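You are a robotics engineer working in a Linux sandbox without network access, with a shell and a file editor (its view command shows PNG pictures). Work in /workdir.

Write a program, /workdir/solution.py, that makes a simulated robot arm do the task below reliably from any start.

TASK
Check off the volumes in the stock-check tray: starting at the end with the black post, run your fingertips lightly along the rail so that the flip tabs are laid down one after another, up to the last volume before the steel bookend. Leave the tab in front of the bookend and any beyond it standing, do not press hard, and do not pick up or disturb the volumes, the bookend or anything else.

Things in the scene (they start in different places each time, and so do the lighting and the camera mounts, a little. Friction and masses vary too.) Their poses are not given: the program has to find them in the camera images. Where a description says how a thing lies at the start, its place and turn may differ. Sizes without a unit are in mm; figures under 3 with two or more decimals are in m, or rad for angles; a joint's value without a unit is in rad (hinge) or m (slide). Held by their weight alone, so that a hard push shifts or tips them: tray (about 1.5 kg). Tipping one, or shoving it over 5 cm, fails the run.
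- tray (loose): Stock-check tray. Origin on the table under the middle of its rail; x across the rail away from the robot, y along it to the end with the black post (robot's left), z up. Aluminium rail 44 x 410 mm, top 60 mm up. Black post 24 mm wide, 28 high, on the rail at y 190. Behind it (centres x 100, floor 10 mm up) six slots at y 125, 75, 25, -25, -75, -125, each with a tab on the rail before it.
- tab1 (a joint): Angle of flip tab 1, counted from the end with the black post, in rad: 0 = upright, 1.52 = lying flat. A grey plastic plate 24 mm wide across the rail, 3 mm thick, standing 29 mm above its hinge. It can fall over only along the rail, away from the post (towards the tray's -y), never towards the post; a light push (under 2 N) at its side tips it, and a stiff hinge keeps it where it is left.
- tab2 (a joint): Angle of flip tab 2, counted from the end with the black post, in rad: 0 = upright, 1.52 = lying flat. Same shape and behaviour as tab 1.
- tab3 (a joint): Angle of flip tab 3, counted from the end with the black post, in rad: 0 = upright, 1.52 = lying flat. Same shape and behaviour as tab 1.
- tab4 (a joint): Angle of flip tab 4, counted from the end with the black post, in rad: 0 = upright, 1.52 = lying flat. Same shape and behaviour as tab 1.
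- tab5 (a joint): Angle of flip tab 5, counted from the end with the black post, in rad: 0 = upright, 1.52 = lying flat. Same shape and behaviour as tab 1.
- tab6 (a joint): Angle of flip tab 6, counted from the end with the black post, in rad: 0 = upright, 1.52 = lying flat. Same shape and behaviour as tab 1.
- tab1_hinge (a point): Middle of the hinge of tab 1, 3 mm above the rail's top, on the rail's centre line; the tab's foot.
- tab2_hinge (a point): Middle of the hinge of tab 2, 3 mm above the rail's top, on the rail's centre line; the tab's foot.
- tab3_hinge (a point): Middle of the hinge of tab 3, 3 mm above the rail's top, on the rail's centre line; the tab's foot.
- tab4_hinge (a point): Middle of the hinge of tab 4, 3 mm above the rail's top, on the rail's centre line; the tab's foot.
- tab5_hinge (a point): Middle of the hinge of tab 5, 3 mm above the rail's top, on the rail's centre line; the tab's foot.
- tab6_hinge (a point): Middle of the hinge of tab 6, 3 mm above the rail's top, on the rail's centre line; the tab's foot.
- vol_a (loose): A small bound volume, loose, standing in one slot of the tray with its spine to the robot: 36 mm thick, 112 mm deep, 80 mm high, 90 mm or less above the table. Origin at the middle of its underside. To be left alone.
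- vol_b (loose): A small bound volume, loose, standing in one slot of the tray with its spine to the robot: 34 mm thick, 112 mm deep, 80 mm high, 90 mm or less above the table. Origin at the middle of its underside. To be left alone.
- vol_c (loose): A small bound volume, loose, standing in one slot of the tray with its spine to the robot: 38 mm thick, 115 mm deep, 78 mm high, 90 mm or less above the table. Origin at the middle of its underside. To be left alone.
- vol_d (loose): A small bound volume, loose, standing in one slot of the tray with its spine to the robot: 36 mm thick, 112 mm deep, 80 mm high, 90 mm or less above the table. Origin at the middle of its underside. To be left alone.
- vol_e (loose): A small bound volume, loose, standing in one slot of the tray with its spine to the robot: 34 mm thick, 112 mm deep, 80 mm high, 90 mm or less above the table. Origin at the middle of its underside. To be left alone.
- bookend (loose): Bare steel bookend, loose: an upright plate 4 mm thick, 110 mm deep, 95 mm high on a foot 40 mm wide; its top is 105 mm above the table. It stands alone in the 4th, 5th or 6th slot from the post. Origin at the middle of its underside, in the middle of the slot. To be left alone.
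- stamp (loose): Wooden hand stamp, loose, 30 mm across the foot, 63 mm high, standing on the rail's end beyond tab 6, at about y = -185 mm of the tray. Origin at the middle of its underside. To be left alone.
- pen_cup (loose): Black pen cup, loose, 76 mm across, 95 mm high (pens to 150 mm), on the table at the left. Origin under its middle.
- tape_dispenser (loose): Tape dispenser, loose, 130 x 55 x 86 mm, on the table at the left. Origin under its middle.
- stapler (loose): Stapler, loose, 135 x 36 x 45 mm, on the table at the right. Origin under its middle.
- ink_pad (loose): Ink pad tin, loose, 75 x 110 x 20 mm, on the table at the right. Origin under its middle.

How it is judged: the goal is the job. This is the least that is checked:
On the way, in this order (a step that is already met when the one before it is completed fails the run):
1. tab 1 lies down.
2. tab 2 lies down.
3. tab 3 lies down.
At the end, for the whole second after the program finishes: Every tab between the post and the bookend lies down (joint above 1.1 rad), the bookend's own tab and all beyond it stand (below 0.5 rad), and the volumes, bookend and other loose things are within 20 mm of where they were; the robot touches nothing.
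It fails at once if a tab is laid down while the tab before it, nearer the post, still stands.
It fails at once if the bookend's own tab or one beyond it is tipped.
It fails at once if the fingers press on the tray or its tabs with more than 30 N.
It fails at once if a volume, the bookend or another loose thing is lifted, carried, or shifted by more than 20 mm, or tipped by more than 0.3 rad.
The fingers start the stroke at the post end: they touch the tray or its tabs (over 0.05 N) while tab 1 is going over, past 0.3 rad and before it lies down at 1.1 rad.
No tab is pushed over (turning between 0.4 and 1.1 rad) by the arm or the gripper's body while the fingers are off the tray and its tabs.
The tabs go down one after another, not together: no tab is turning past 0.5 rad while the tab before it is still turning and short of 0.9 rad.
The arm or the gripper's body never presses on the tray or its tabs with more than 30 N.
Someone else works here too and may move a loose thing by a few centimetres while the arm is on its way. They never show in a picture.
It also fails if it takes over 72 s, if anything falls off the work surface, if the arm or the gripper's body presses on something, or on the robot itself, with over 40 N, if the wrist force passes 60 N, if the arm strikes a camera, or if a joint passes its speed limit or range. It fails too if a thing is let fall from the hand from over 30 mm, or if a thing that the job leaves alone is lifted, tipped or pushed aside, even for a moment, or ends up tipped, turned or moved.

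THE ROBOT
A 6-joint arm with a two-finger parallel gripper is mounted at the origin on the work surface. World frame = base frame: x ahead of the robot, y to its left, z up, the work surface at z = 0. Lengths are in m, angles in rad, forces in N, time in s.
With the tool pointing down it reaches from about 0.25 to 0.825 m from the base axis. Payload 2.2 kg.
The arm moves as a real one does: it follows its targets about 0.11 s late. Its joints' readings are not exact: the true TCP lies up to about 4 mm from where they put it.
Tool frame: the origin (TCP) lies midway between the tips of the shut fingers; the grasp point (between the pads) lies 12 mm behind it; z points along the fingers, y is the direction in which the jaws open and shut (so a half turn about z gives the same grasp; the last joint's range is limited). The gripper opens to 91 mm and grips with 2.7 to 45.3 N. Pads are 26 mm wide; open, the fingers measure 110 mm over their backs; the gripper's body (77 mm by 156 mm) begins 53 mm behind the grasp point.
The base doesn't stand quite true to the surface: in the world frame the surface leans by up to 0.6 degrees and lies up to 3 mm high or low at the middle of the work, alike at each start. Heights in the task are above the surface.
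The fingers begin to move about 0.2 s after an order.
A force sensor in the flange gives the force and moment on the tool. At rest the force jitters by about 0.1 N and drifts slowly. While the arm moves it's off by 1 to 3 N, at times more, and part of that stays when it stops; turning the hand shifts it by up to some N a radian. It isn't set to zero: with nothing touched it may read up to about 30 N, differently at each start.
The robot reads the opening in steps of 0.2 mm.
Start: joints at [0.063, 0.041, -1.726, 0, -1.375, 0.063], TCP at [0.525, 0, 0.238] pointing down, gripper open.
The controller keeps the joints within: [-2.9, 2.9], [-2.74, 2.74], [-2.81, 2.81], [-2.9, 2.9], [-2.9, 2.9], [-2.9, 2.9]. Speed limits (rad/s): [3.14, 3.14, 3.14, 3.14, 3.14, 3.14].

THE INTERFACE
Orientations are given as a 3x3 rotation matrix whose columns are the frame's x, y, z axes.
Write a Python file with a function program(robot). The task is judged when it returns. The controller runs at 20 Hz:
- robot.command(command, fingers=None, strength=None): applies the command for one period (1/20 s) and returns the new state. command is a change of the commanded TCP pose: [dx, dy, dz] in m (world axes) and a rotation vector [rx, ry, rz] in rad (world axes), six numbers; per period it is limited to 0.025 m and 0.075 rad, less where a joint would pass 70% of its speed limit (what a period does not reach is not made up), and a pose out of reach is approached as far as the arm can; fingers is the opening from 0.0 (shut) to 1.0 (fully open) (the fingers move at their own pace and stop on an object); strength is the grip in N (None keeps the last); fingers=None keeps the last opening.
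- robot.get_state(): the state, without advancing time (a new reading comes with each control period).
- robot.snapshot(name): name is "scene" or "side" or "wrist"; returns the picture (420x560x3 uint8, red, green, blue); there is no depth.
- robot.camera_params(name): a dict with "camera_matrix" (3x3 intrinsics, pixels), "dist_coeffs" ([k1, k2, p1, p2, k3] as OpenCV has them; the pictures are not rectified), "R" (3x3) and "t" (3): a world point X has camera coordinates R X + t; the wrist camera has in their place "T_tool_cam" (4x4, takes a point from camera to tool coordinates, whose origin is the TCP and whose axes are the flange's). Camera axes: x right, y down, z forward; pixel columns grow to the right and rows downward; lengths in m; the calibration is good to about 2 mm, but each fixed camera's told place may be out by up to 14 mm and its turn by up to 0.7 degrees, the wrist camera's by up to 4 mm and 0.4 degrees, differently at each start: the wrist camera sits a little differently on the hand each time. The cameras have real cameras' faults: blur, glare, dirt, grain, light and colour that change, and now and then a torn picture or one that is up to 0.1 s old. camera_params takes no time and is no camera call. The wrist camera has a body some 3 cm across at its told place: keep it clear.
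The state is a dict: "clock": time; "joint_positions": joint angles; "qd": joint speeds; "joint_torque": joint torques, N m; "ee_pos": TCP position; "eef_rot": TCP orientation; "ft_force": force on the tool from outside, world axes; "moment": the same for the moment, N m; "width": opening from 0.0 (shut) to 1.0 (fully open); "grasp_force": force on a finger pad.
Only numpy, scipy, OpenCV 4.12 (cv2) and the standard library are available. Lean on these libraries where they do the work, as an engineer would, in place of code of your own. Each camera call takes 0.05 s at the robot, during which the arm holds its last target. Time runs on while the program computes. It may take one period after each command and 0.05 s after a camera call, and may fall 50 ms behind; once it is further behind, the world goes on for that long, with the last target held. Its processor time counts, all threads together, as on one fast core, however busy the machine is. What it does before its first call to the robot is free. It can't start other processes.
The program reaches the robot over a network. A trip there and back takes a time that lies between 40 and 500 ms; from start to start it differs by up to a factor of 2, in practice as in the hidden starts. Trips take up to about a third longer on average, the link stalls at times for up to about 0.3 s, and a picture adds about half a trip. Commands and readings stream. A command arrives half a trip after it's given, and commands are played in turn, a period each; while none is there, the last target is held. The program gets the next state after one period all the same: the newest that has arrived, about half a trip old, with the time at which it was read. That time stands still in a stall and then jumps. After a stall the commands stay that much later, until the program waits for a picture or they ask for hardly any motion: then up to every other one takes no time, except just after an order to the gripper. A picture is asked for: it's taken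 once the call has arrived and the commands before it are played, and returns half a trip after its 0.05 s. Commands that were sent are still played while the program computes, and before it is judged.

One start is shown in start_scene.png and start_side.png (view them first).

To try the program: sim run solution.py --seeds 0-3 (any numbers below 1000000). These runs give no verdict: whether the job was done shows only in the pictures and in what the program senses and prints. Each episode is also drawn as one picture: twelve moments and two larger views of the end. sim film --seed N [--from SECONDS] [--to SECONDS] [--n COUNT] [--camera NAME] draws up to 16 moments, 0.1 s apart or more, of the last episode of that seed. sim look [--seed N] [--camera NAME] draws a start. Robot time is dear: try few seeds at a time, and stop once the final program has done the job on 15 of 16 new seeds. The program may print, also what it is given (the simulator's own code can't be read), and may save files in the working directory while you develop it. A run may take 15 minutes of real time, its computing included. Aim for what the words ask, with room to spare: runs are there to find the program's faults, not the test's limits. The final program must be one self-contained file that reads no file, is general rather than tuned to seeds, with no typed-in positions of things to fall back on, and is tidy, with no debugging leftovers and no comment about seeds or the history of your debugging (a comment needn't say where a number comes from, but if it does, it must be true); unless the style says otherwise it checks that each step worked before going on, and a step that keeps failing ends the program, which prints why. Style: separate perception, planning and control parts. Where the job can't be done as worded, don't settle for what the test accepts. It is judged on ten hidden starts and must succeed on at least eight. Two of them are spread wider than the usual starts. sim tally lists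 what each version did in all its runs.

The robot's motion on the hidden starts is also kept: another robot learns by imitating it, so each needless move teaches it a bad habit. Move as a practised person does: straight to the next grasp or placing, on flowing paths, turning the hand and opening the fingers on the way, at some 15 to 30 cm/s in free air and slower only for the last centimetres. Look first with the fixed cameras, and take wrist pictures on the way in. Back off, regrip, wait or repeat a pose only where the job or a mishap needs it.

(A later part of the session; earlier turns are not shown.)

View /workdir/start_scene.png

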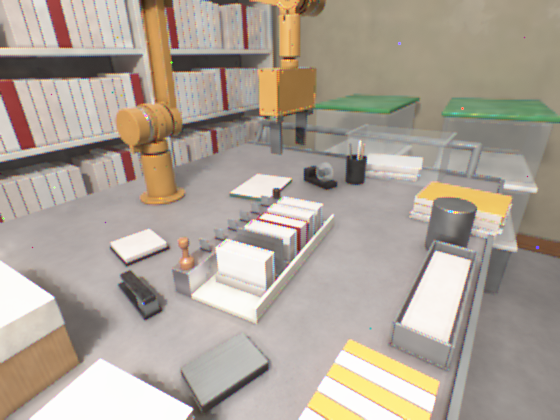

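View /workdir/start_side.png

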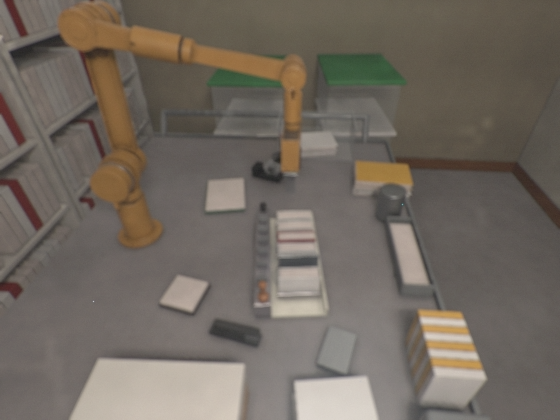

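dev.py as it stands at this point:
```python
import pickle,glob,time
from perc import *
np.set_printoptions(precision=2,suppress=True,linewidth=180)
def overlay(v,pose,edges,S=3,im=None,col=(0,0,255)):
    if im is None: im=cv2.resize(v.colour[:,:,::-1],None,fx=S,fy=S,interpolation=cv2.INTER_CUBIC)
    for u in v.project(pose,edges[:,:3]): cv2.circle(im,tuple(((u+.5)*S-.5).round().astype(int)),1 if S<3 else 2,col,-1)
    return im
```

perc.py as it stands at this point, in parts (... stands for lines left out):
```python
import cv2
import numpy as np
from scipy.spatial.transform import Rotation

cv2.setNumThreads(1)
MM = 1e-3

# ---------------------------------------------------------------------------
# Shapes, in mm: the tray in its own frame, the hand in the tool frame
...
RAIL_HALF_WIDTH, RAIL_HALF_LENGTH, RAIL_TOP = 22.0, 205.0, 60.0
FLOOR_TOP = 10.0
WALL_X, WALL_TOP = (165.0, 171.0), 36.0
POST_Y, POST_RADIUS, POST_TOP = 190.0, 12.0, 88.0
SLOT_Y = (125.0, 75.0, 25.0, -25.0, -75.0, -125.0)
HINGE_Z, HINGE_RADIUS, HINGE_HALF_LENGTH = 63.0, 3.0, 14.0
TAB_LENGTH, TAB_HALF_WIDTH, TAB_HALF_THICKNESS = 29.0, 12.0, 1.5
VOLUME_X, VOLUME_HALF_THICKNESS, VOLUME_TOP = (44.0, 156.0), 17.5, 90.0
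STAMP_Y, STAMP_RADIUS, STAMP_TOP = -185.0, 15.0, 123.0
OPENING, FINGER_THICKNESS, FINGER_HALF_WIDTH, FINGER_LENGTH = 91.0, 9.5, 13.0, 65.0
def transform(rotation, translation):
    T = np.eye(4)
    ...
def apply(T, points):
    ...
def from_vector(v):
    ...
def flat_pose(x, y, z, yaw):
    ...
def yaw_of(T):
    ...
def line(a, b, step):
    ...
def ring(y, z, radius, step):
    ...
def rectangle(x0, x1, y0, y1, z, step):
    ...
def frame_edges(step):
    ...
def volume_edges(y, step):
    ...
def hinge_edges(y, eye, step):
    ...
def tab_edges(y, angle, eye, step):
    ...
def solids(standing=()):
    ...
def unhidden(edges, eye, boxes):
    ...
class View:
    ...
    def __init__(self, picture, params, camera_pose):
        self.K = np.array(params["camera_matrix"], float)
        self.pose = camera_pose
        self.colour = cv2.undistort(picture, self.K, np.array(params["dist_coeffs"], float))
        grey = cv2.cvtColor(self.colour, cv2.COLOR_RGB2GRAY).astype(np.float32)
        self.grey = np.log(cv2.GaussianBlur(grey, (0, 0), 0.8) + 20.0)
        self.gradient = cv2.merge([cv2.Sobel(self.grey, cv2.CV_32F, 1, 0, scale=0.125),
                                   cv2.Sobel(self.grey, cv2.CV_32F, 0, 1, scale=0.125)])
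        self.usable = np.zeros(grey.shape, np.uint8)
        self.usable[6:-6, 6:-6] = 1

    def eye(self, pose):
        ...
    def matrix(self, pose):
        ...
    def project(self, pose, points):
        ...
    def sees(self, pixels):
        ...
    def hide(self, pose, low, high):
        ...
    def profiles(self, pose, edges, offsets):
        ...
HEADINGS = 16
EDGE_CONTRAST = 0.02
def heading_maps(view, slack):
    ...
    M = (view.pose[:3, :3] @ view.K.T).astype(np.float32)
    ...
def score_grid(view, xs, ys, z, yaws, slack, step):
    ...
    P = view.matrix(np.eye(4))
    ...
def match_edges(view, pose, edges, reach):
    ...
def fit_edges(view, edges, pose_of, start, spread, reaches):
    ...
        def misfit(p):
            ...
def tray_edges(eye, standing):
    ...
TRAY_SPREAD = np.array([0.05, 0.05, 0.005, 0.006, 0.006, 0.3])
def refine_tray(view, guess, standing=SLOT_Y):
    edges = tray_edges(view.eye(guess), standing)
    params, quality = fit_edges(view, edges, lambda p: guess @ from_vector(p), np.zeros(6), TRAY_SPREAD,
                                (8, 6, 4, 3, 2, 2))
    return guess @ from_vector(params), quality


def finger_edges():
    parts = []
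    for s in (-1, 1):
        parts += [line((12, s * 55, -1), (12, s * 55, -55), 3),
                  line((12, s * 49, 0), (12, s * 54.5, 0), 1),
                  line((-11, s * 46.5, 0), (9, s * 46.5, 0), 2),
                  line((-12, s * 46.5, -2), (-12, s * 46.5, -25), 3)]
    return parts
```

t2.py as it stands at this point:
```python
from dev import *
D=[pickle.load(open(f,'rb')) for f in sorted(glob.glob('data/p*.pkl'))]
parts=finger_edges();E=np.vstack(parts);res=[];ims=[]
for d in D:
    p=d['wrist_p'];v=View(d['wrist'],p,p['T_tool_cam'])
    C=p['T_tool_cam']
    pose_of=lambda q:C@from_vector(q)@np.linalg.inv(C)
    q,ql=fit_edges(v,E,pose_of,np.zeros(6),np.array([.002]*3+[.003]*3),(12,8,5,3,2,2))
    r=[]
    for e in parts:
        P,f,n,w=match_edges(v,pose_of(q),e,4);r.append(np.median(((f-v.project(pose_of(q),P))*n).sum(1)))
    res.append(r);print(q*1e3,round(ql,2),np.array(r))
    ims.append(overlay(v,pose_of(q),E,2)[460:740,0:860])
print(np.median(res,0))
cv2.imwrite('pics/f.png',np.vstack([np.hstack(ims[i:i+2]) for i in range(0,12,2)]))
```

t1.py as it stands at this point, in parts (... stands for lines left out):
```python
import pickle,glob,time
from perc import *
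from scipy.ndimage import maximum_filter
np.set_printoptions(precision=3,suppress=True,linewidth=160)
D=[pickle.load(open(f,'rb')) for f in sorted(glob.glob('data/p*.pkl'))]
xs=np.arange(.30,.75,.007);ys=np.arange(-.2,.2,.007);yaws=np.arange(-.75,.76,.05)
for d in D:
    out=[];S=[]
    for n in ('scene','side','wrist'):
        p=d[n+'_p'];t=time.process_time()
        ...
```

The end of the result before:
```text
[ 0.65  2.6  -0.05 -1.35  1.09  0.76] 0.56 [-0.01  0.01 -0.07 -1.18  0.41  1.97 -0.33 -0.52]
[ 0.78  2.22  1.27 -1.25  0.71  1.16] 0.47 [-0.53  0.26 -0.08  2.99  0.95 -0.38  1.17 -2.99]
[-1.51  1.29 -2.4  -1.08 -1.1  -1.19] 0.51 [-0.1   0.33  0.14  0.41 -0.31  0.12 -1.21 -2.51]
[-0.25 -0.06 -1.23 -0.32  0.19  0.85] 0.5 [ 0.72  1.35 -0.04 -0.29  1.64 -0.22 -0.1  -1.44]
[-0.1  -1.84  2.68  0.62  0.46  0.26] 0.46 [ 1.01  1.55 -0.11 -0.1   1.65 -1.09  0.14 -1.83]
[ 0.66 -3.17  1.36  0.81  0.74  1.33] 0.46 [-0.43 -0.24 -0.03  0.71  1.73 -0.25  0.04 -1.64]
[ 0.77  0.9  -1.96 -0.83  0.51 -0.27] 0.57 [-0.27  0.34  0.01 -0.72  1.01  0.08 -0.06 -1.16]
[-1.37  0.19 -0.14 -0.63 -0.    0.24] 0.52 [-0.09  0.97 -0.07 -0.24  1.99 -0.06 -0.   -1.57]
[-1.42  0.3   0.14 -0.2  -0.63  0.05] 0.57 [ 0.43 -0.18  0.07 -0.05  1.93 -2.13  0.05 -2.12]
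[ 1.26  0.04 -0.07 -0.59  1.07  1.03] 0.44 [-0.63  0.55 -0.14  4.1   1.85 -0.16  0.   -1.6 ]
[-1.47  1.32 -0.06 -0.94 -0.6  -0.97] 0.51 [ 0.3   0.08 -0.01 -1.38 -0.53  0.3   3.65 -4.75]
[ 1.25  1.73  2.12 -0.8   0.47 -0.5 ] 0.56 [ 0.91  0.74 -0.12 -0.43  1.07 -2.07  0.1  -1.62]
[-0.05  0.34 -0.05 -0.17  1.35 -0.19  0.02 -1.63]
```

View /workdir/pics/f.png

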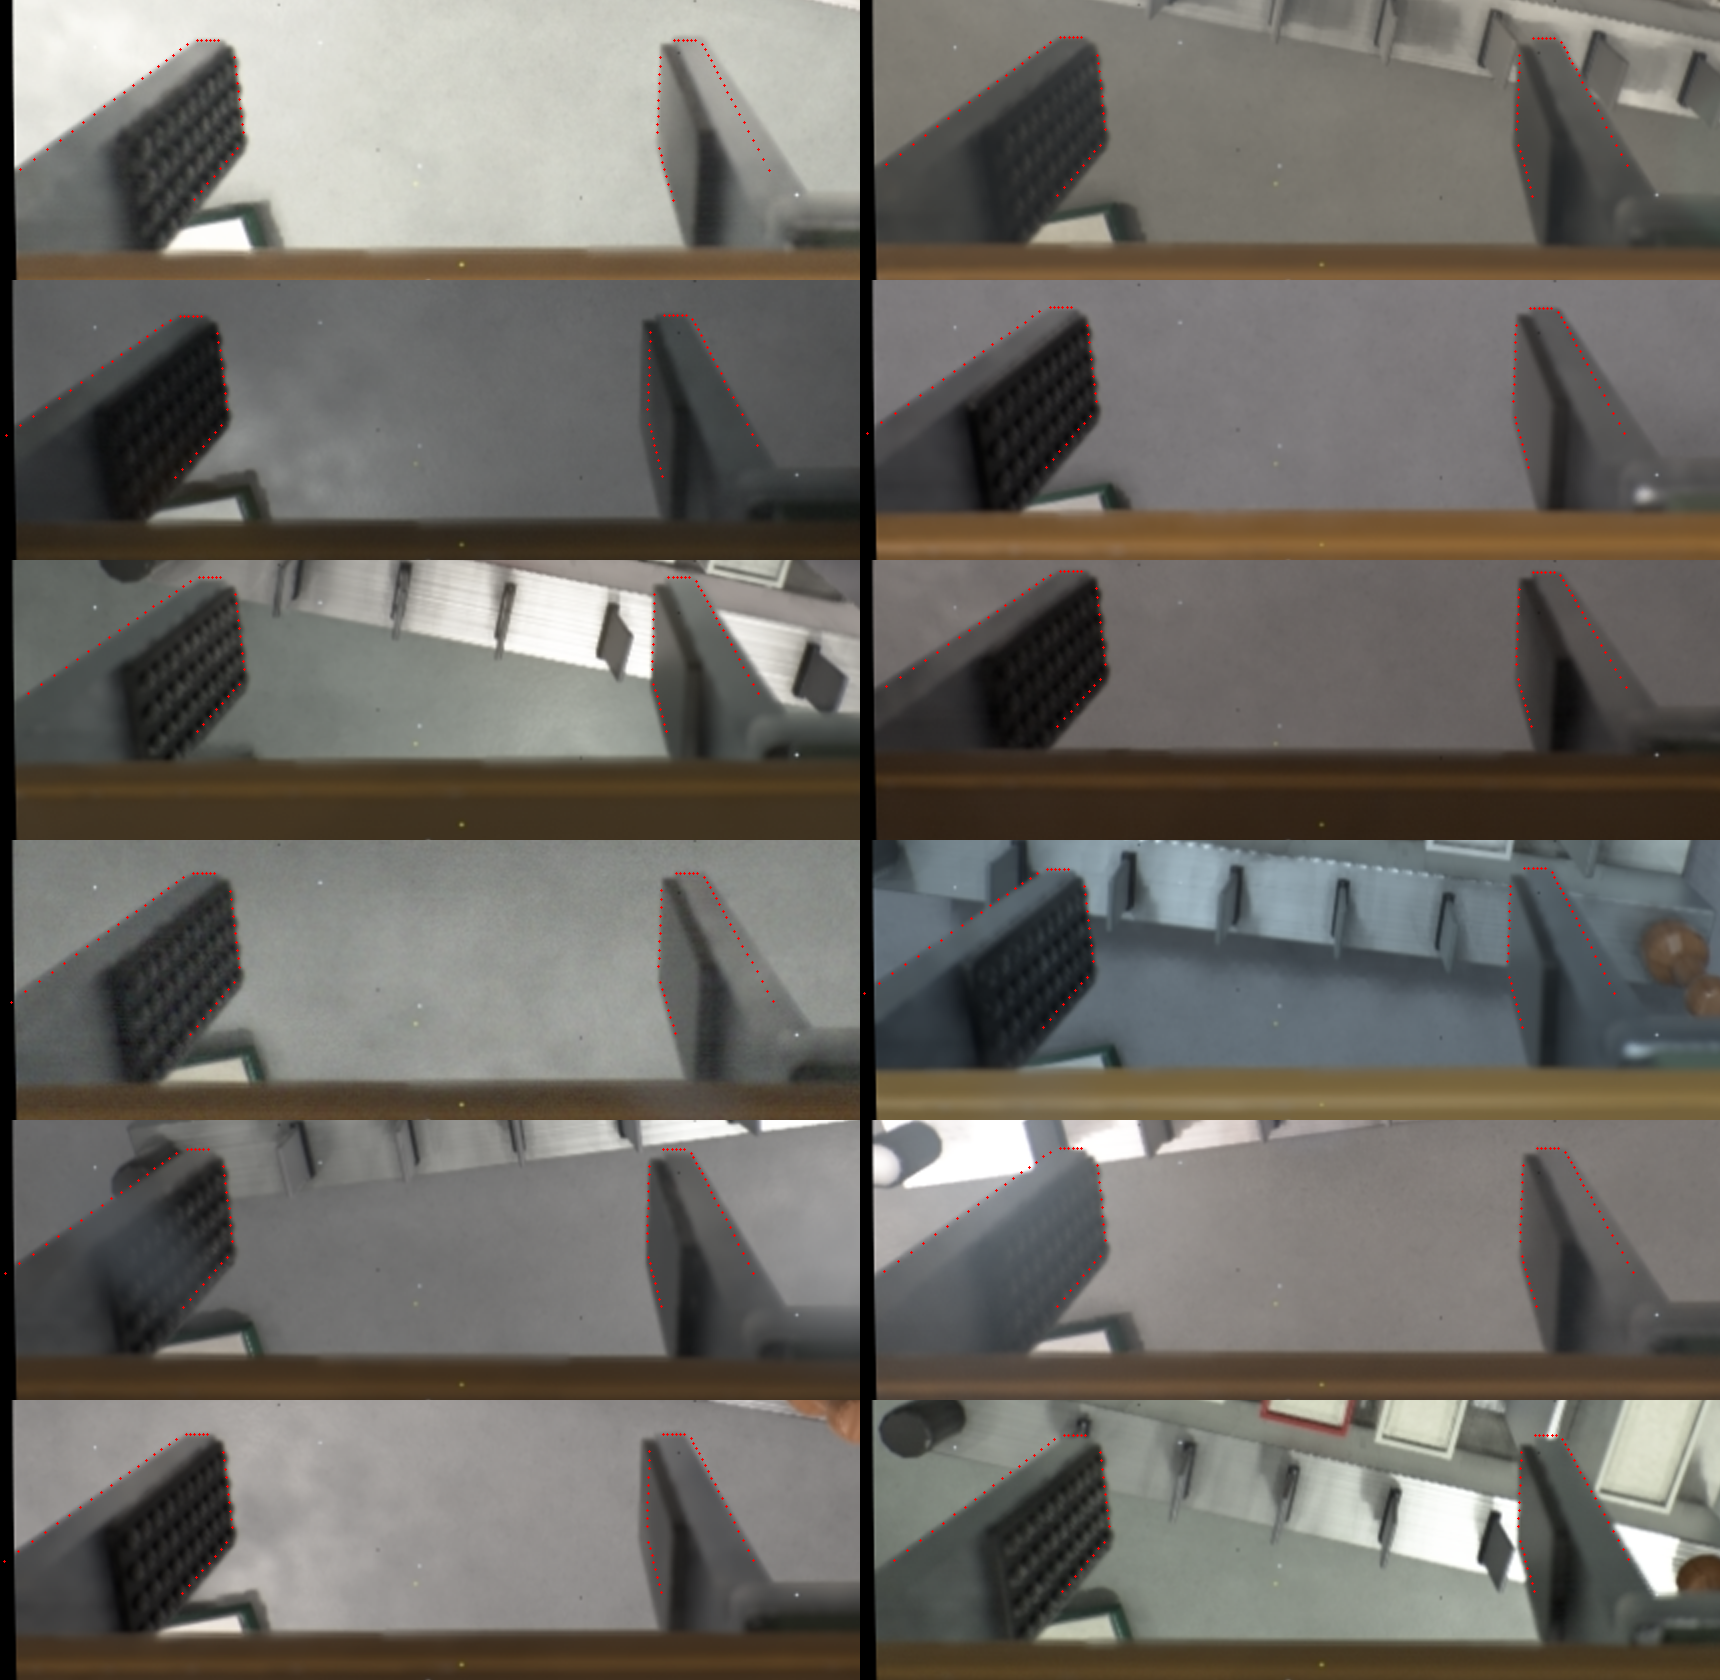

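```bash
cd /workdir; python3 - <<'E'
s=open('perc.py').read()
s=s.replace('''        self.colour = cv2.undistort(picture, self.K, np.array(params["dist_coeffs"], float))
''','''        rows, cols = picture.shape[:2]
        u, v = cv2.initUndistortRectifyMap(self.K, np.array(params["dist_coeffs"], float), None, self.K,
                                           (cols, rows), cv2.CV_32FC1)
        self.colour = cv2.remap(picture, u, v, cv2.INTER_LINEAR, borderMode=cv2.BORDER_REPLICATE)
''').replace('''        self.usable = np.zeros(grey.shape, np.uint8)
        self.usable[6:-6, 6:-6] = 1
''','''        self.usable = np.zeros((rows, cols), np.uint8)
        self.usable[4:-4, 4:-4] = ((u > 4) & (u < cols - 5) & (v > 4) & (v < rows - 5))[4:-4, 4:-4]
''')
s=s[:s.index('def finger_edges')]+'''def finger_edges(g=(12,55,59,46.5,-12,46.5,0)):
    parts = []
    for s in (-1, 1):
        parts += [line((g[0], s * g[1], 0), (g[0], s * g[2], -50), 3),
                  line((g[0], s * 49, 0), (g[0], s * 54.5, 0), 1),
                  line((-11, s * g[3], 0), (9, s * g[3], 0), 2),
                  line((g[4], s * g[3], -2), (g[4], s * g[5], -25), 3)]
    return parts


MOUNT_SPREAD = np.array([0.002] * 3 + [0.003] * 3)


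def fit_mount(view, edges):
    told = view.pose

    def pose_of(p):
        return told @ from_vector(p) @ np.linalg.inv(told)

    steps = np.array([-3, 0, 3]) * MM
    fits = [fit_edges(view, edges, pose_of, [x, y, 0, 0, 0, 0], MOUNT_SPREAD, (6, 4, 3, 2)) for x in steps for y in steps]
    return max(fits, key=lambda f: f[1])
'''
open('perc.py','w').write(s)
E
cat > t2.py <<'E'
from dev import *
from scipy.optimize import least_squares
D=[pickle.load(open(f,'rb')) for f in sorted(glob.glob('data/p*.pkl'))]
C=D[0]['wrist_p']['T_tool_cam'];V=[View(d['wrist'],d['wrist_p'],C) for d in D]
pose_of=lambda q:C@from_vector(q)@np.linalg.inv(C)
g=np.array((12,55,58,46.5,-12,46.5,0.))
for it in range(4):
    E=np.vstack(finger_edges(g));F=[fit_mount(v,E) for v in V];M=[]
    for v,(q,_) in zip(V,F):
        P,f,n,w=match_edges(v,pose_of(q),E,3);idx=[np.argmin(np.abs(E[:,:3]-p).sum(1)) for p in P];M.append((idx,f,n,w))
    def res(x):
        E=np.vstack(finger_edges(x[:7]));Q=x[7:].reshape(-1,6)*1e-3
        return np.concatenate([np.sqrt(w)*((v.project(pose_of(q),E[i,:3])-f)*n).sum(1) for v,q,(i,f,n,w) in zip(V,Q,M)]+[(Q/MOUNT_SPREAD).ravel()*.3,x[6:7],Q.mean(0)*1e4])
    r=least_squares(res,np.r_[g,np.ravel([f[0] for f in F])*1e3],loss='cauchy',f_scale=.5);g=r.x[:7];print(g)
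ims=[];E=np.vstack(finger_edges(g))
for v in V:
    t=time.time();q,ql=fit_mount(v,E);t=time.time()-t;r=[]
    for e in finger_edges(g):
        P,f,n,w=match_edges(v,pose_of(q),e,3);r.append(np.median(((f-v.project(pose_of(q),P))*n).sum(1)))
    print(q*1e3,round(ql,2),np.array(r),round(t,2), 'tcp shift',pose_of(q)[:3,3]*1e3)
    ims.append(overlay(v,pose_of(q),E,2)[460:740,0:860])
cv2.imwrite('pics/f.png',np.vstack([np.hstack(ims[i:i+2]) for i in range(0,12,2)]))
E
python3 t2.py
```

View /workdir/pics/f.png

```text
[ 11.12  55.28  57.16  46.33 -13.9   45.76   0.  ]
[ 11.07  55.23  57.02  46.25 -14.01  45.74  -0.  ]
[ 11.08  55.23  57.01  46.25 -14.    45.73   0.  ]
[ 11.08  55.23  57.01  46.25 -14.    45.73   0.  ]
[ 1.42  1.43  0.4  -0.42 -0.73 -3.4 ] 0.77 [ 0.76  0.39  2.42 -0.46  0.52  0.54  0.17 -0.42] 0.14 tcp shift [-1.62  1.39 -0.04]
[ 0.53  1.86  1.5  -0.53 -0.07 -1.69] 0.81 [ 0.15 -1.23  0.12 -0.11  0.04  0.32 -0.16 -0.26] 0.17 tcp shift [-2.3   0.56  0.94]
[-2.32  0.86  0.12 -0.26 -2.51 -2.62] 0.83 [ 0.62 -0.11  1.09  0.11  0.14  0.13  0.25 -0.35] 0.18 tcp shift [-0.94 -2.67 -0.19]
[ 0.45 -0.69 -0.77 -0.29 -1.25 -2.33] 0.76 [ 0.1   0.32  2.26 -0.46  0.33  0.15  0.28 -0.79] 0.15 tcp shift [ 0.77  0.3  -0.64]
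[ 0.24 -1.7   1.93  0.6  -0.64 -1.57] 0.82 [ 0.13 -1.18  0.02 -0.11  0.15  1.2   0.29 -0.  ] 0.17 tcp shift [1.22 0.18 2.31]
[ 1.06 -3.8   0.44  1.13 -0.91 -2.55] 0.85 [ 0.2  -1.48  0.1  -0.08  0.23  0.19  0.16 -0.45] 0.21 tcp shift [3.68 0.98 1.42]
[ 1.4  -0.   -1.42 -0.92 -0.41 -1.28] 0.78 [ 0.05  0.33  2.41 -0.27  0.37 -0.08  0.18 -0.32] 0.18 tcp shift [ 0.19  1.37 -1.46]
[-0.81 -0.32 -0.54  0.38 -1.92 -2.75] 0.78 [ 0.31 -0.13  0.84  0.42  0.21  0.35  0.17 -0.52] 0.17 tcp shift [ 0.44 -1.05 -0.48]
[-1.26  0.44 -0.68  0.21 -0.9  -0.3 ] 0.86 [ 0.   -2.57  0.05  0.27  0.05 -0.03  0.02 -0.22] 0.16 tcp shift [-0.22 -1.4  -0.77]
[ 1.72 -0.43 -0.57  0.46 -0.79 -2.77] 0.81 [ 0.06 -0.8   0.56  0.11  0.18  0.16  0.09 -0.41] 0.15 tcp shift [ 0.56  1.66 -0.45]
[-2.02  1.53  1.11 -0.26 -1.83 -1.11] 0.69 [ 0.21 -1.91  0.01 -0.42  0.12  2.29  1.31 -0.48] 0.17 tcp shift [-1.81 -2.29  0.63]
[ 1.21  2.07  1.67 -0.71  0.78 -1.09] 0.79 [ 0.11 -2.17  0.01 -0.32 -0.35  0.58  0.08  0.42] 0.18 tcp shift [-2.56  1.36  1.06]
```

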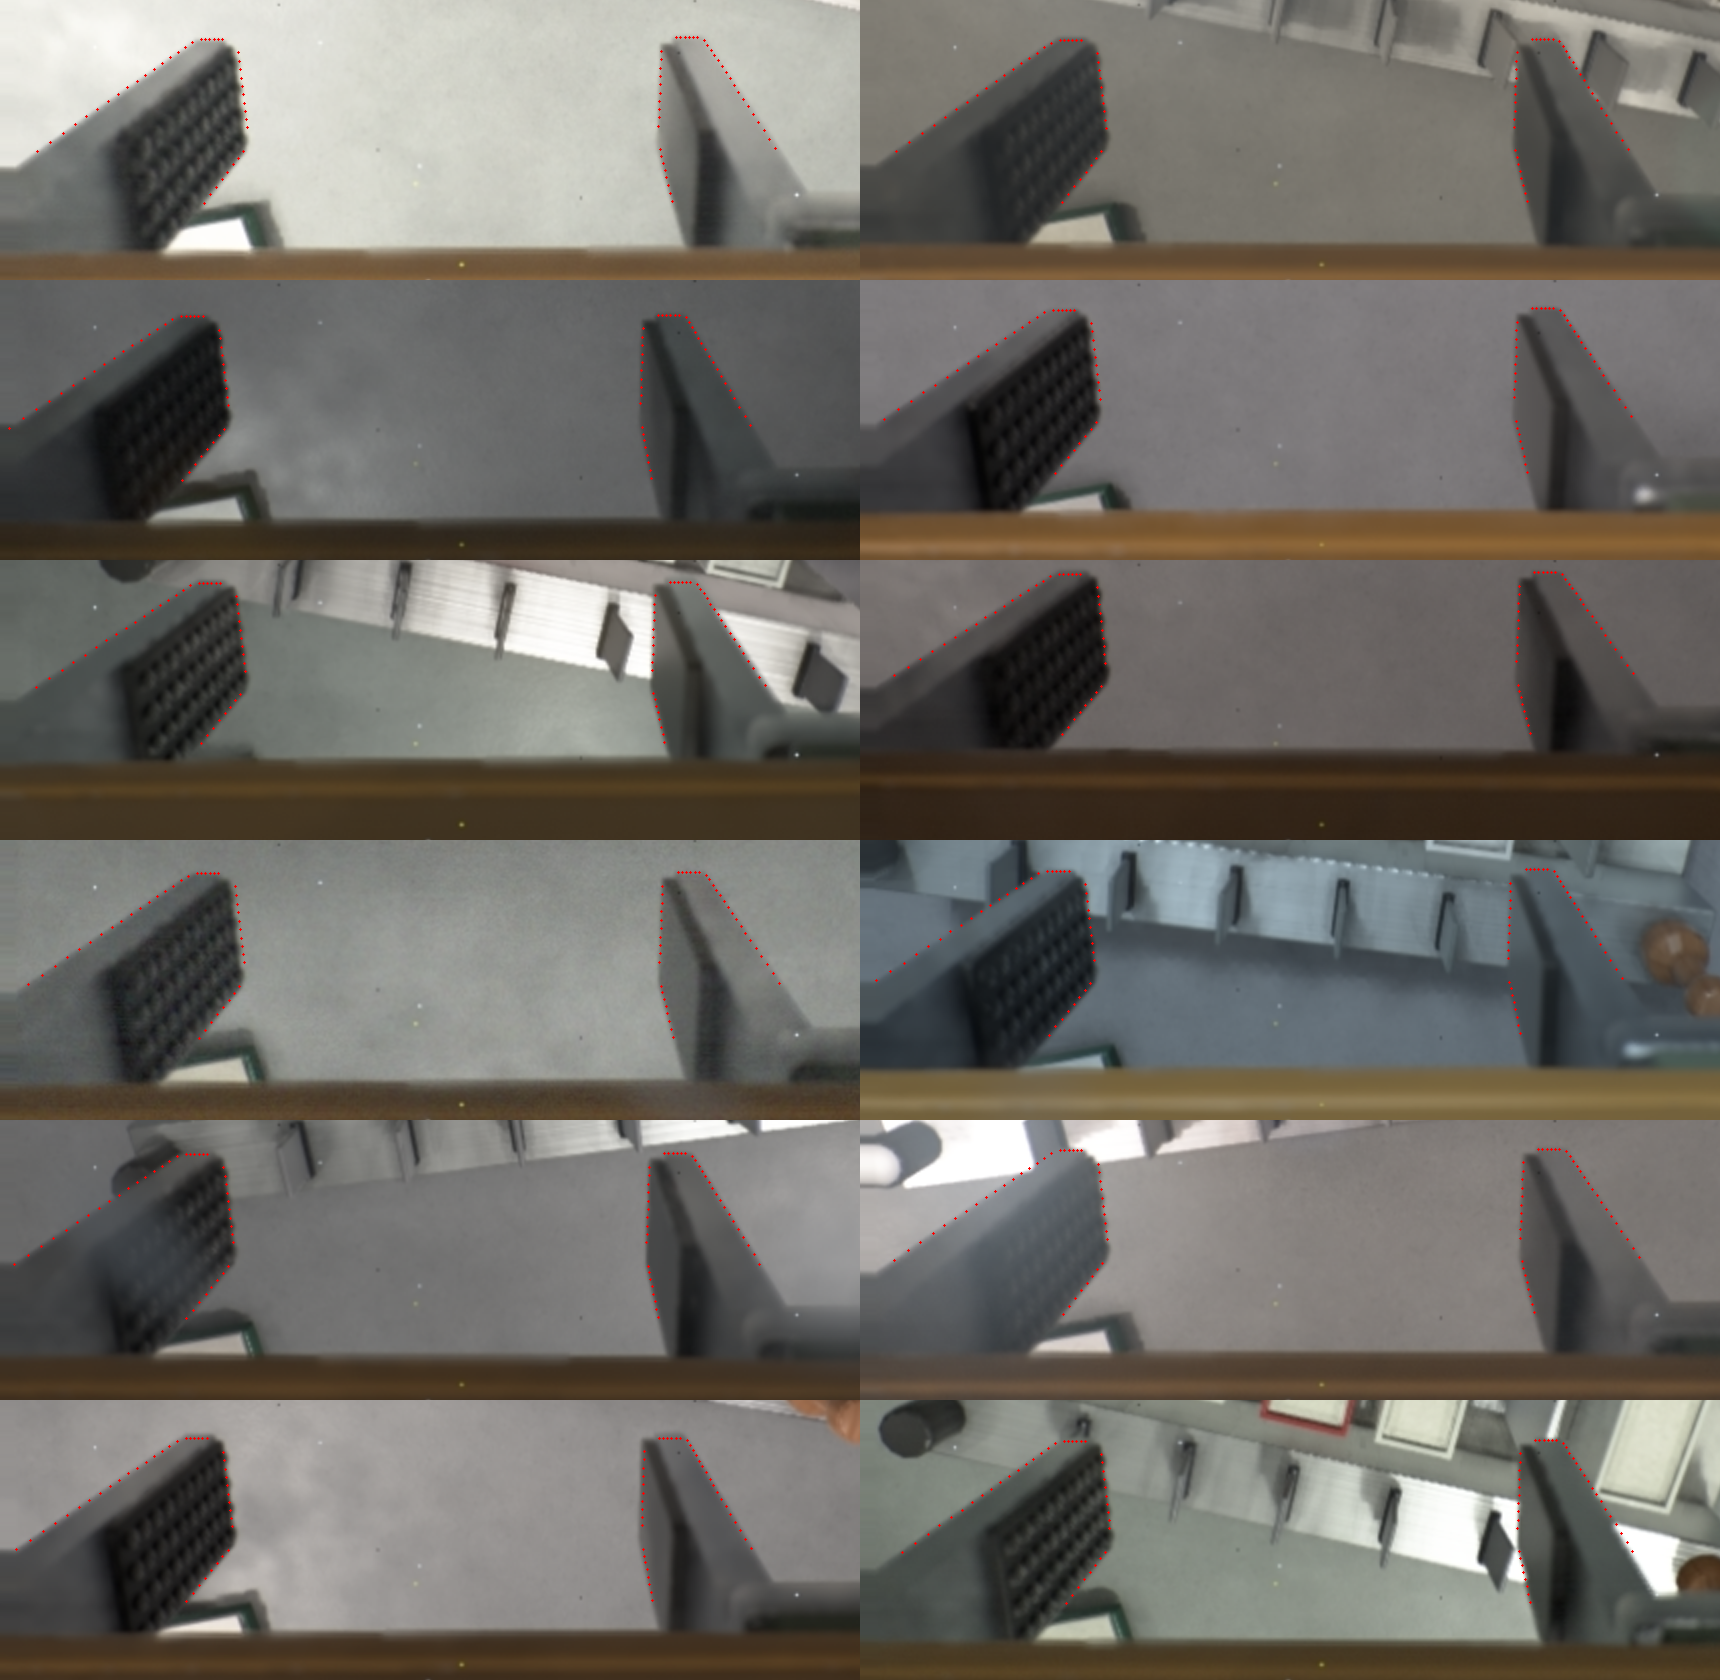

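```bash
cd /workdir; python3 - <<'E'
s=open('perc.py').read()
a=s.index('def finger_edges');b=s.index('MOUNT_SPREAD =')
s=s[:a]+'''def finger_edges(g):
    parts = []
    for s,h in ((-1,g[:8]), (1,g[8:])):
        parts += [line((12, s * h[0], -2), (12, s * h[1], -48), 3),
                  line((h[2], s * 49.5, 0), (h[2], s * 54.5, 0), 1),
                  line((-11, s * h[3], 0), (9, s * h[4], 0), 2),
                  line((-13, s * h[5], -2), (-13, s * h[6], -25), 3)]
    return parts


'''+s[b:]
open('perc.py','w').write(s)
s=open('t2.py').read()
s=s.replace("g=np.array((12,55,58,46.5,-12,46.5,0.))","g=np.array([55,57,11.5,46.7,46.7,46.5,46,0]+[55,57.5,11.5,46.3,46.3,46,45.5,0.])").replace('x[:7]','x[:16]').replace('x[7:]','x[16:]').replace('x[6:7]','x[[7,15]]').replace('range(4)','range(6)').replace('Q.mean(0)*1e4','Q.mean(0)*1e5')
open('t2.py','w').write(s)
E
python3 t2.py
```

```text
[53.18 54.87 11.08 46.72 46.67 44.91 44.94 -0.   54.66 56.42 11.19 46.12 46.13 45.69 45.6  -0.  ]
[53.15 54.92 11.2  46.51 46.5  44.97 44.82 -0.   54.7  56.45 11.26 46.13 46.15 45.69 45.55  0.  ]
[53.16 54.89 11.22 46.52 46.5  44.99 44.82  0.   54.7  56.44 11.27 46.12 46.15 45.68 45.56  0.  ]
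[53.16 54.9  11.21 46.52 46.5  45.   44.82  0.   54.71 56.44 11.27 46.12 46.15 45.68 45.56 -0.  ]
[53.16 54.9  11.22 46.52 46.5  45.   44.82  0.   54.71 56.44 11.26 46.12 46.15 45.68 45.56  0.  ]
[53.16 54.9  11.22 46.52 46.5  45.   44.82 -0.   54.71 56.44 11.26 46.12 46.15 45.68 45.56 -0.  ]
[ 1.38  1.44 -0.9  -0.45 -1.39 -4.04] 0.93 [ 0.33  0.32  0.15 -0.14  0.25  0.47  0.1  -0.08] 0.15 tcp shift [-1.33  1.26 -1.32]
[ 0.41  1.68  1.47 -0.8   1.63  2.11] 0.88 [-0.1   0.26 -0.14  0.03 -0.12 -0.1  -0.33 -0.01] 0.17 tcp shift [-2.08  0.62  1.  ]
[-2.39  0.84 -0.38 -0.69 -1.82 -1.34] 0.93 [-0.02  0.25  0.05  0.08  0.06  0.04  0.19 -0.05] 0.28 tcp shift [-0.84 -2.65 -0.68]
[ 0.25 -0.69 -1.94 -0.51 -1.12 -2.09] 0.92 [ 0.04  0.34  0.03 -0.07  0.17  0.12  0.1  -0.23] 0.19 tcp shift [ 1.04  0.12 -1.78]
[-0.   -1.88  2.12  0.93  1.28  0.51] 0.9 [-0.06  0.01 -0.09  0.04 -0.2   0.21 -0.02  0.16] 0.15 tcp shift [1.43 0.2  2.62]
[ 0.96 -3.89  0.65  1.16  0.49  1.31] 0.9 [-0.   -0.35 -0.07 -0.02  0.04 -0.27 -0.11 -0.13] 0.14 tcp shift [3.8  1.01 1.7 ]
[ 1.27  0.01 -2.84 -1.   -0.46 -1.17] 0.92 [-0.04  0.26  0.01  0.28  0.13 -0.11  0.14 -0.04] 0.16 tcp shift [ 0.53  1.23 -2.84]
[-0.94 -0.42 -0.84 -0.35 -0.85 -1.1 ] 0.82 [-0.16  0.37 -0.    0.38  0.09  0.05  0.07 -0.1 ] 0.22 tcp shift [ 0.54 -1.04 -0.76]
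[-1.39  0.22 -0.57 -0.2   0.83  2.72] 0.86 [-0.38 -1.43 -0.03  0.22 -0.19 -0.59 -0.08  0.03] 0.2 tcp shift [-0.04 -1.32 -0.58]
[ 1.54 -0.56 -0.71 -0.16  1.01  0.33] 0.84 [-0.2   0.05 -0.01  0.13  0.02  0.02 -0.03 -0.06] 0.17 tcp shift [ 0.7   1.7  -0.54]
[-2.24  1.07  2.    0.31 -1.74 -1.53] 0.95 [ 0.1  -0.21  0.08 -0.04 -0.01  0.32  0.28  0.1 ] 0.19 tcp shift [-1.52 -2.49  1.64]
[ 1.16  1.8   2.07 -0.51  1.42  2.28] 0.79 [ 0.02 -0.5  -0.11 -0.18 -0.44 -0.22 -0.75  1.06] 0.22 tcp shift [-2.3   1.33  1.56]
```

```bash
cd /workdir; python3 - <<'E'
s=open('perc.py').read()
a=s.index('def finger_edges')
s=s[:a]+'''# Outline of the fully open fingers, as measured in wrist pictures (tool frame, mm)
FINGER_OUTLINE = (((12, -53.2, -2), (12, -54.9, -48)), ((12, 54.7, -2), (12, 56.4, -48)),
                  ((11.2, -49.5, 0), (11.2, -54.5, 0)), ((11.2, 49.5, 0), (11.2, 54.5, 0)),
                  ((-11, -46.5, 0), (9, -46.5, 0)), ((-11, 46.1, 0), (9, 46.1, 0)),
                  ((-13, -45.0, -2), (-13, -44.8, -25)), ((-13, 45.7, -2), (-13, 45.6, -25)))
MOUNT_SPREAD = np.array([0.002] * 3 + [0.003] * 3)


def measure_mount(picture, params):
    """The wrist camera's true pose on the hand, from where it sees the open fingers."""
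    told = np.array(params["T_tool_cam"], float)
    view = View(picture, params, np.eye(4))
    edges = np.vstack([line(a, b, 2) for a, b in FINGER_OUTLINE])

    def tool_pose(p):
        return from_vector(p) @ np.linalg.inv(told)

    starts = np.array([-3, 0, 3]) * MM
    fits = [fit_edges(view, edges, tool_pose, [x, y, 0, 0, 0, 0], MOUNT_SPREAD, (6, 4, 3, 2))
            for x in starts for y in starts]
    best, quality = max(fits, key=lambda fit: fit[1])
    return np.linalg.inv(tool_pose(best)), quality


def wrist_view(picture, params, mount, tool, width):
    view = View(picture, params, tool @ mount)
    view.hide(tool, (-41, -80, -100), (41, 80, -FINGER_LENGTH))
    for side in (-1, 1):
        inner = width * OPENING / 2
        view.hide(tool, (-FINGER_HALF_WIDTH - 2, side * (inner - 2), -FINGER_LENGTH),
                  (FINGER_HALF_WIDTH + 2, side * (inner + FINGER_THICKNESS + 4), 2))
        view.hide(tool, (-18, side * inner, -FINGER_LENGTH), (18, side * (inner + 40), -50))
    return view


def best_poses(scores, xs, ys, z, yaws, count):
    """The highest separate peaks of a score grid, as poses."""
    peaks = np.flatnonzero(scores == maximum_filter(scores, (5, 5, 5), mode="nearest"))
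    peaks = peaks[np.argsort(-scores.flat[peaks])[:count]]
    return [flat_pose(xs[i], ys[j], z, yaws[k]) for k, i, j in zip(*np.unravel_index(peaks, scores.shape))]


def find_tray(views):
    """Rough pose of the tray anywhere in the arm's reach, from the fixed cameras."""
    xs, ys, yaws = np.arange(0.28, 0.78, 0.009), np.arange(-0.24, 0.24, 0.009), np.arange(-0.84, 0.85, 0.06)
    scores = [score_grid(view, xs, ys, 0.0, yaws, 3, 25) for view in views]
    total = sum(s + 2 * maximum_filter(s, (1, 3, 3)) for s in scores)
    return best_poses(total, xs, ys, 0.0, yaws, 1)[0]


def track_tray(view, guess, standing=SLOT_Y):
    """Exact pose of the tray in a wrist picture, within some centimetres of guess."""
    span = np.arange(-0.07, 0.0701, 0.005)
    xs, ys, z, yaws = guess[0, 3] + span, guess[1, 3] + span, guess[2, 3], yaw_of(guess) + np.arange(-6, 7) * 0.04
    scores = score_grid(view, xs, ys, z, yaws, 7, 20)
    fits = [refine_tray(view, pose, standing) for pose in best_poses(scores, xs, ys, z, yaws, 3) + [guess]]
    if DEBUG: print([ (np.round(f[0][:3,3]*1e3).tolist(),round(f[1],2)) for f in fits])
    return max(fits, key=lambda fit: fit[1])
DEBUG=False
'''
s=s.replace("from scipy.spatial.transform import Rotation","from scipy.ndimage import maximum_filter\nfrom scipy.spatial.transform import Rotation")
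open('perc.py','w').write(s)
E
cat > t3.py <<'E'
from dev import *
import perc;perc.DEBUG=True
D=[pickle.load(open(f,'rb')) for f in sorted(glob.glob('data/p*.pkl'))]
ims=[];RR=[];O=[]
for d in D:
    t0=time.time()
    g=find_tray([View(d[n],d[n+'_p'],np.linalg.inv(transform(d[n+'_p']['R'],d[n+'_p']['t']))) for n in('scene','side')])
    t1=time.time()
    m,mq=measure_mount(d['wrist'],d['wrist_p']);tool=transform(d['state']['eef_rot'],d['state']['ee_pos'])
    t2=time.time()
    v=wrist_view(d['wrist'],d['wrist_p'],m,tool,1)
    T,q=track_tray(v,g);t3=time.time()
    T0,q0=refine_tray(wrist_view(d['wrist'],d['wrist_p'],d['wrist_p']['T_tool_cam'],tool,1),T)
    print(g[:2,3]*1e3,T[:3,3]*1e3,'n',T[:2,2]*1e3,'q %.2f mq %.2f'%(q,mq),'z raw %.1f'%(T0[2,3]*1e3),T0[:2,2]*1e3,np.diff([t0,t1,t2,t3]))
    E=tray_edges(v.eye(T),SLOT_Y);im=overlay(v,T,E,2);im[cv2.resize(v.usable,None,fx=2,fy=2)==0]//=2;ims.append(im[:720]);O.append((v,T))
cv2.imwrite('pics/f.png',np.vstack([np.hstack([ims[i],ims[j]]) for i,j in((0,1),(4,6),(7,9))]))
E
OMP_NUM_THREADS=1 python3 t3.py
```

View /workdir/pics/f.png

```text
[([546.0, 2.0, -1.0], 0.5), ([560.0, 51.0, 6.0], 0.42), ([536.0, -47.0, -2.0], 0.39), ([544.0, 2.0, -2.0], 0.53)]
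[541.   3.] [544.19   2.45  -1.76] n [-0.79 -5.35] q 0.53 mq 0.91 z raw 0.0 [-1.88 -9.23] [0.92 0.22 0.35]
[([472.0, -31.0, 0.0], 0.52), ([482.0, 18.0, -7.0], 0.5), ([468.0, -70.0, 7.0], 0.67), ([475.0, -33.0, 1.0], 0.57)]
[478. -33.] [467.66 -69.8    6.9 ] n [-2.65 -3.82] q 0.67 mq 0.88 z raw 5.8 [-3.12 -4.97] [0.89 0.19 0.3 ]
[([589.0, 13.0, -1.0], 0.65), ([579.0, 62.0, -0.0], 0.62), ([600.0, -36.0, -1.0], 0.5), ([592.0, 5.0, -10.0], 0.46)]
[595.   3.] [589.27  13.27  -0.81] n [ 0.92 -0.99] q 0.65 mq 0.92 z raw -4.4 [ 0.81 -0.59] [0.85 0.18 0.32]
[([582.0, -10.0, 1.0], 0.55), ([580.0, 42.0, -5.0], 0.48), ([583.0, -61.0, -2.0], 0.48), ([583.0, -22.0, -7.0], 0.43)]
[586. -24.] [581.82 -10.43   1.22] n [ -0.4  -12.83] q 0.55 mq 0.91 z raw 0.7 [  0.22 -10.13] [0.81 0.18 0.3 ]
[([455.0, -22.0, -0.0], 0.58), ([466.0, 27.0, 3.0], 0.35), ([497.0, -31.0, -0.0], 0.22), ([444.0, -20.0, -0.0], 0.48)]
[442. -15.] [455.37 -22.36  -0.19] n [ 0.13 -0.76] q 0.58 mq 0.93 z raw -2.5 [ 0.12 -2.48] [0.83 0.17 0.27]
[([552.0, 40.0, -0.0], 0.58), ([546.0, -11.0, 1.0], 0.5), ([556.0, 88.0, 3.0], 0.52), ([552.0, 40.0, -0.0], 0.58)]
[550.  39.] [551.94  39.72  -0.01] n [-0.99 -4.2 ] q 0.58 mq 0.90 z raw -1.3 [-1.78 -5.49] [0.74 0.18 0.26]
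[([534.0, -96.0, 2.0], 0.45), ([537.0, -47.0, -1.0], 0.41), ([531.0, -147.0, -0.0], 0.47), ([537.0, -88.0, -1.0], 0.41)]
[541. -87.] [ 530.79 -146.89   -0.47] n [-1.34 -2.42] q 0.47 mq 0.92 z raw -1.8 [-1.85 -4.23] [0.62 0.13 0.29]
[([458.0, 36.0, 2.0], 0.73), ([466.0, 89.0, 4.0], 0.68), ([450.0, -22.0, 4.0], 0.5), ([452.0, 49.0, 0.0], 0.38)]
[451.  48.] [458.14  35.87   2.12] n [-0.6  -2.12] q 0.73 mq 0.82 z raw 2.8 [-0.8  -4.54] [0.85 0.17 0.29]
[([490.0, -30.0, 1.0], 0.67), ([484.0, 13.0, 6.0], 0.61), ([497.0, -80.0, 6.0], 0.41), ([496.0, -52.0, -0.0], 0.16)]
[496. -51.] [489.58 -30.39   0.97] n [-1.01 -9.53] q 0.67 mq 0.92 z raw 1.4 [ -2.84 -11.26] [0.74 0.19 0.28]
[([499.0, 21.0, 2.0], 0.65), ([505.0, -30.0, -1.0], 0.53), ([492.0, 69.0, -4.0], 0.58), ([490.0, 29.0, -3.0], 0.23)]
[487.  30.] [499.45  20.74   2.06] n [-1.24 -5.79] q 0.65 mq 0.84 z raw 2.3 [-3.13 -6.83] [0.7  0.15 0.24]
[([532.0, 35.0, -1.0], 0.61), ([522.0, -14.0, -1.0], 0.44), ([540.0, 87.0, -1.0], 0.48), ([533.0, 63.0, -11.0], 0.45)]
[532.  57.] [531.89  35.12  -0.82] n [-2.41 -5.13] q 0.61 mq 0.95 z raw -1.8 [ -6.22 -11.49] [0.8  0.16 0.32]
[([437.0, 15.0, 1.0], 0.78), ([448.0, 61.0, 7.0], 0.58), ([464.0, 8.0, 1.0], 0.24), ([434.0, 2.0, 6.0], 0.58)]
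[433.   3.] [437.48  14.65   1.31] n [-0.19 -1.69] q 0.78 mq 0.77 z raw -0.2 [-0.03 -2.48] [0.76 0.16 0.26]
```

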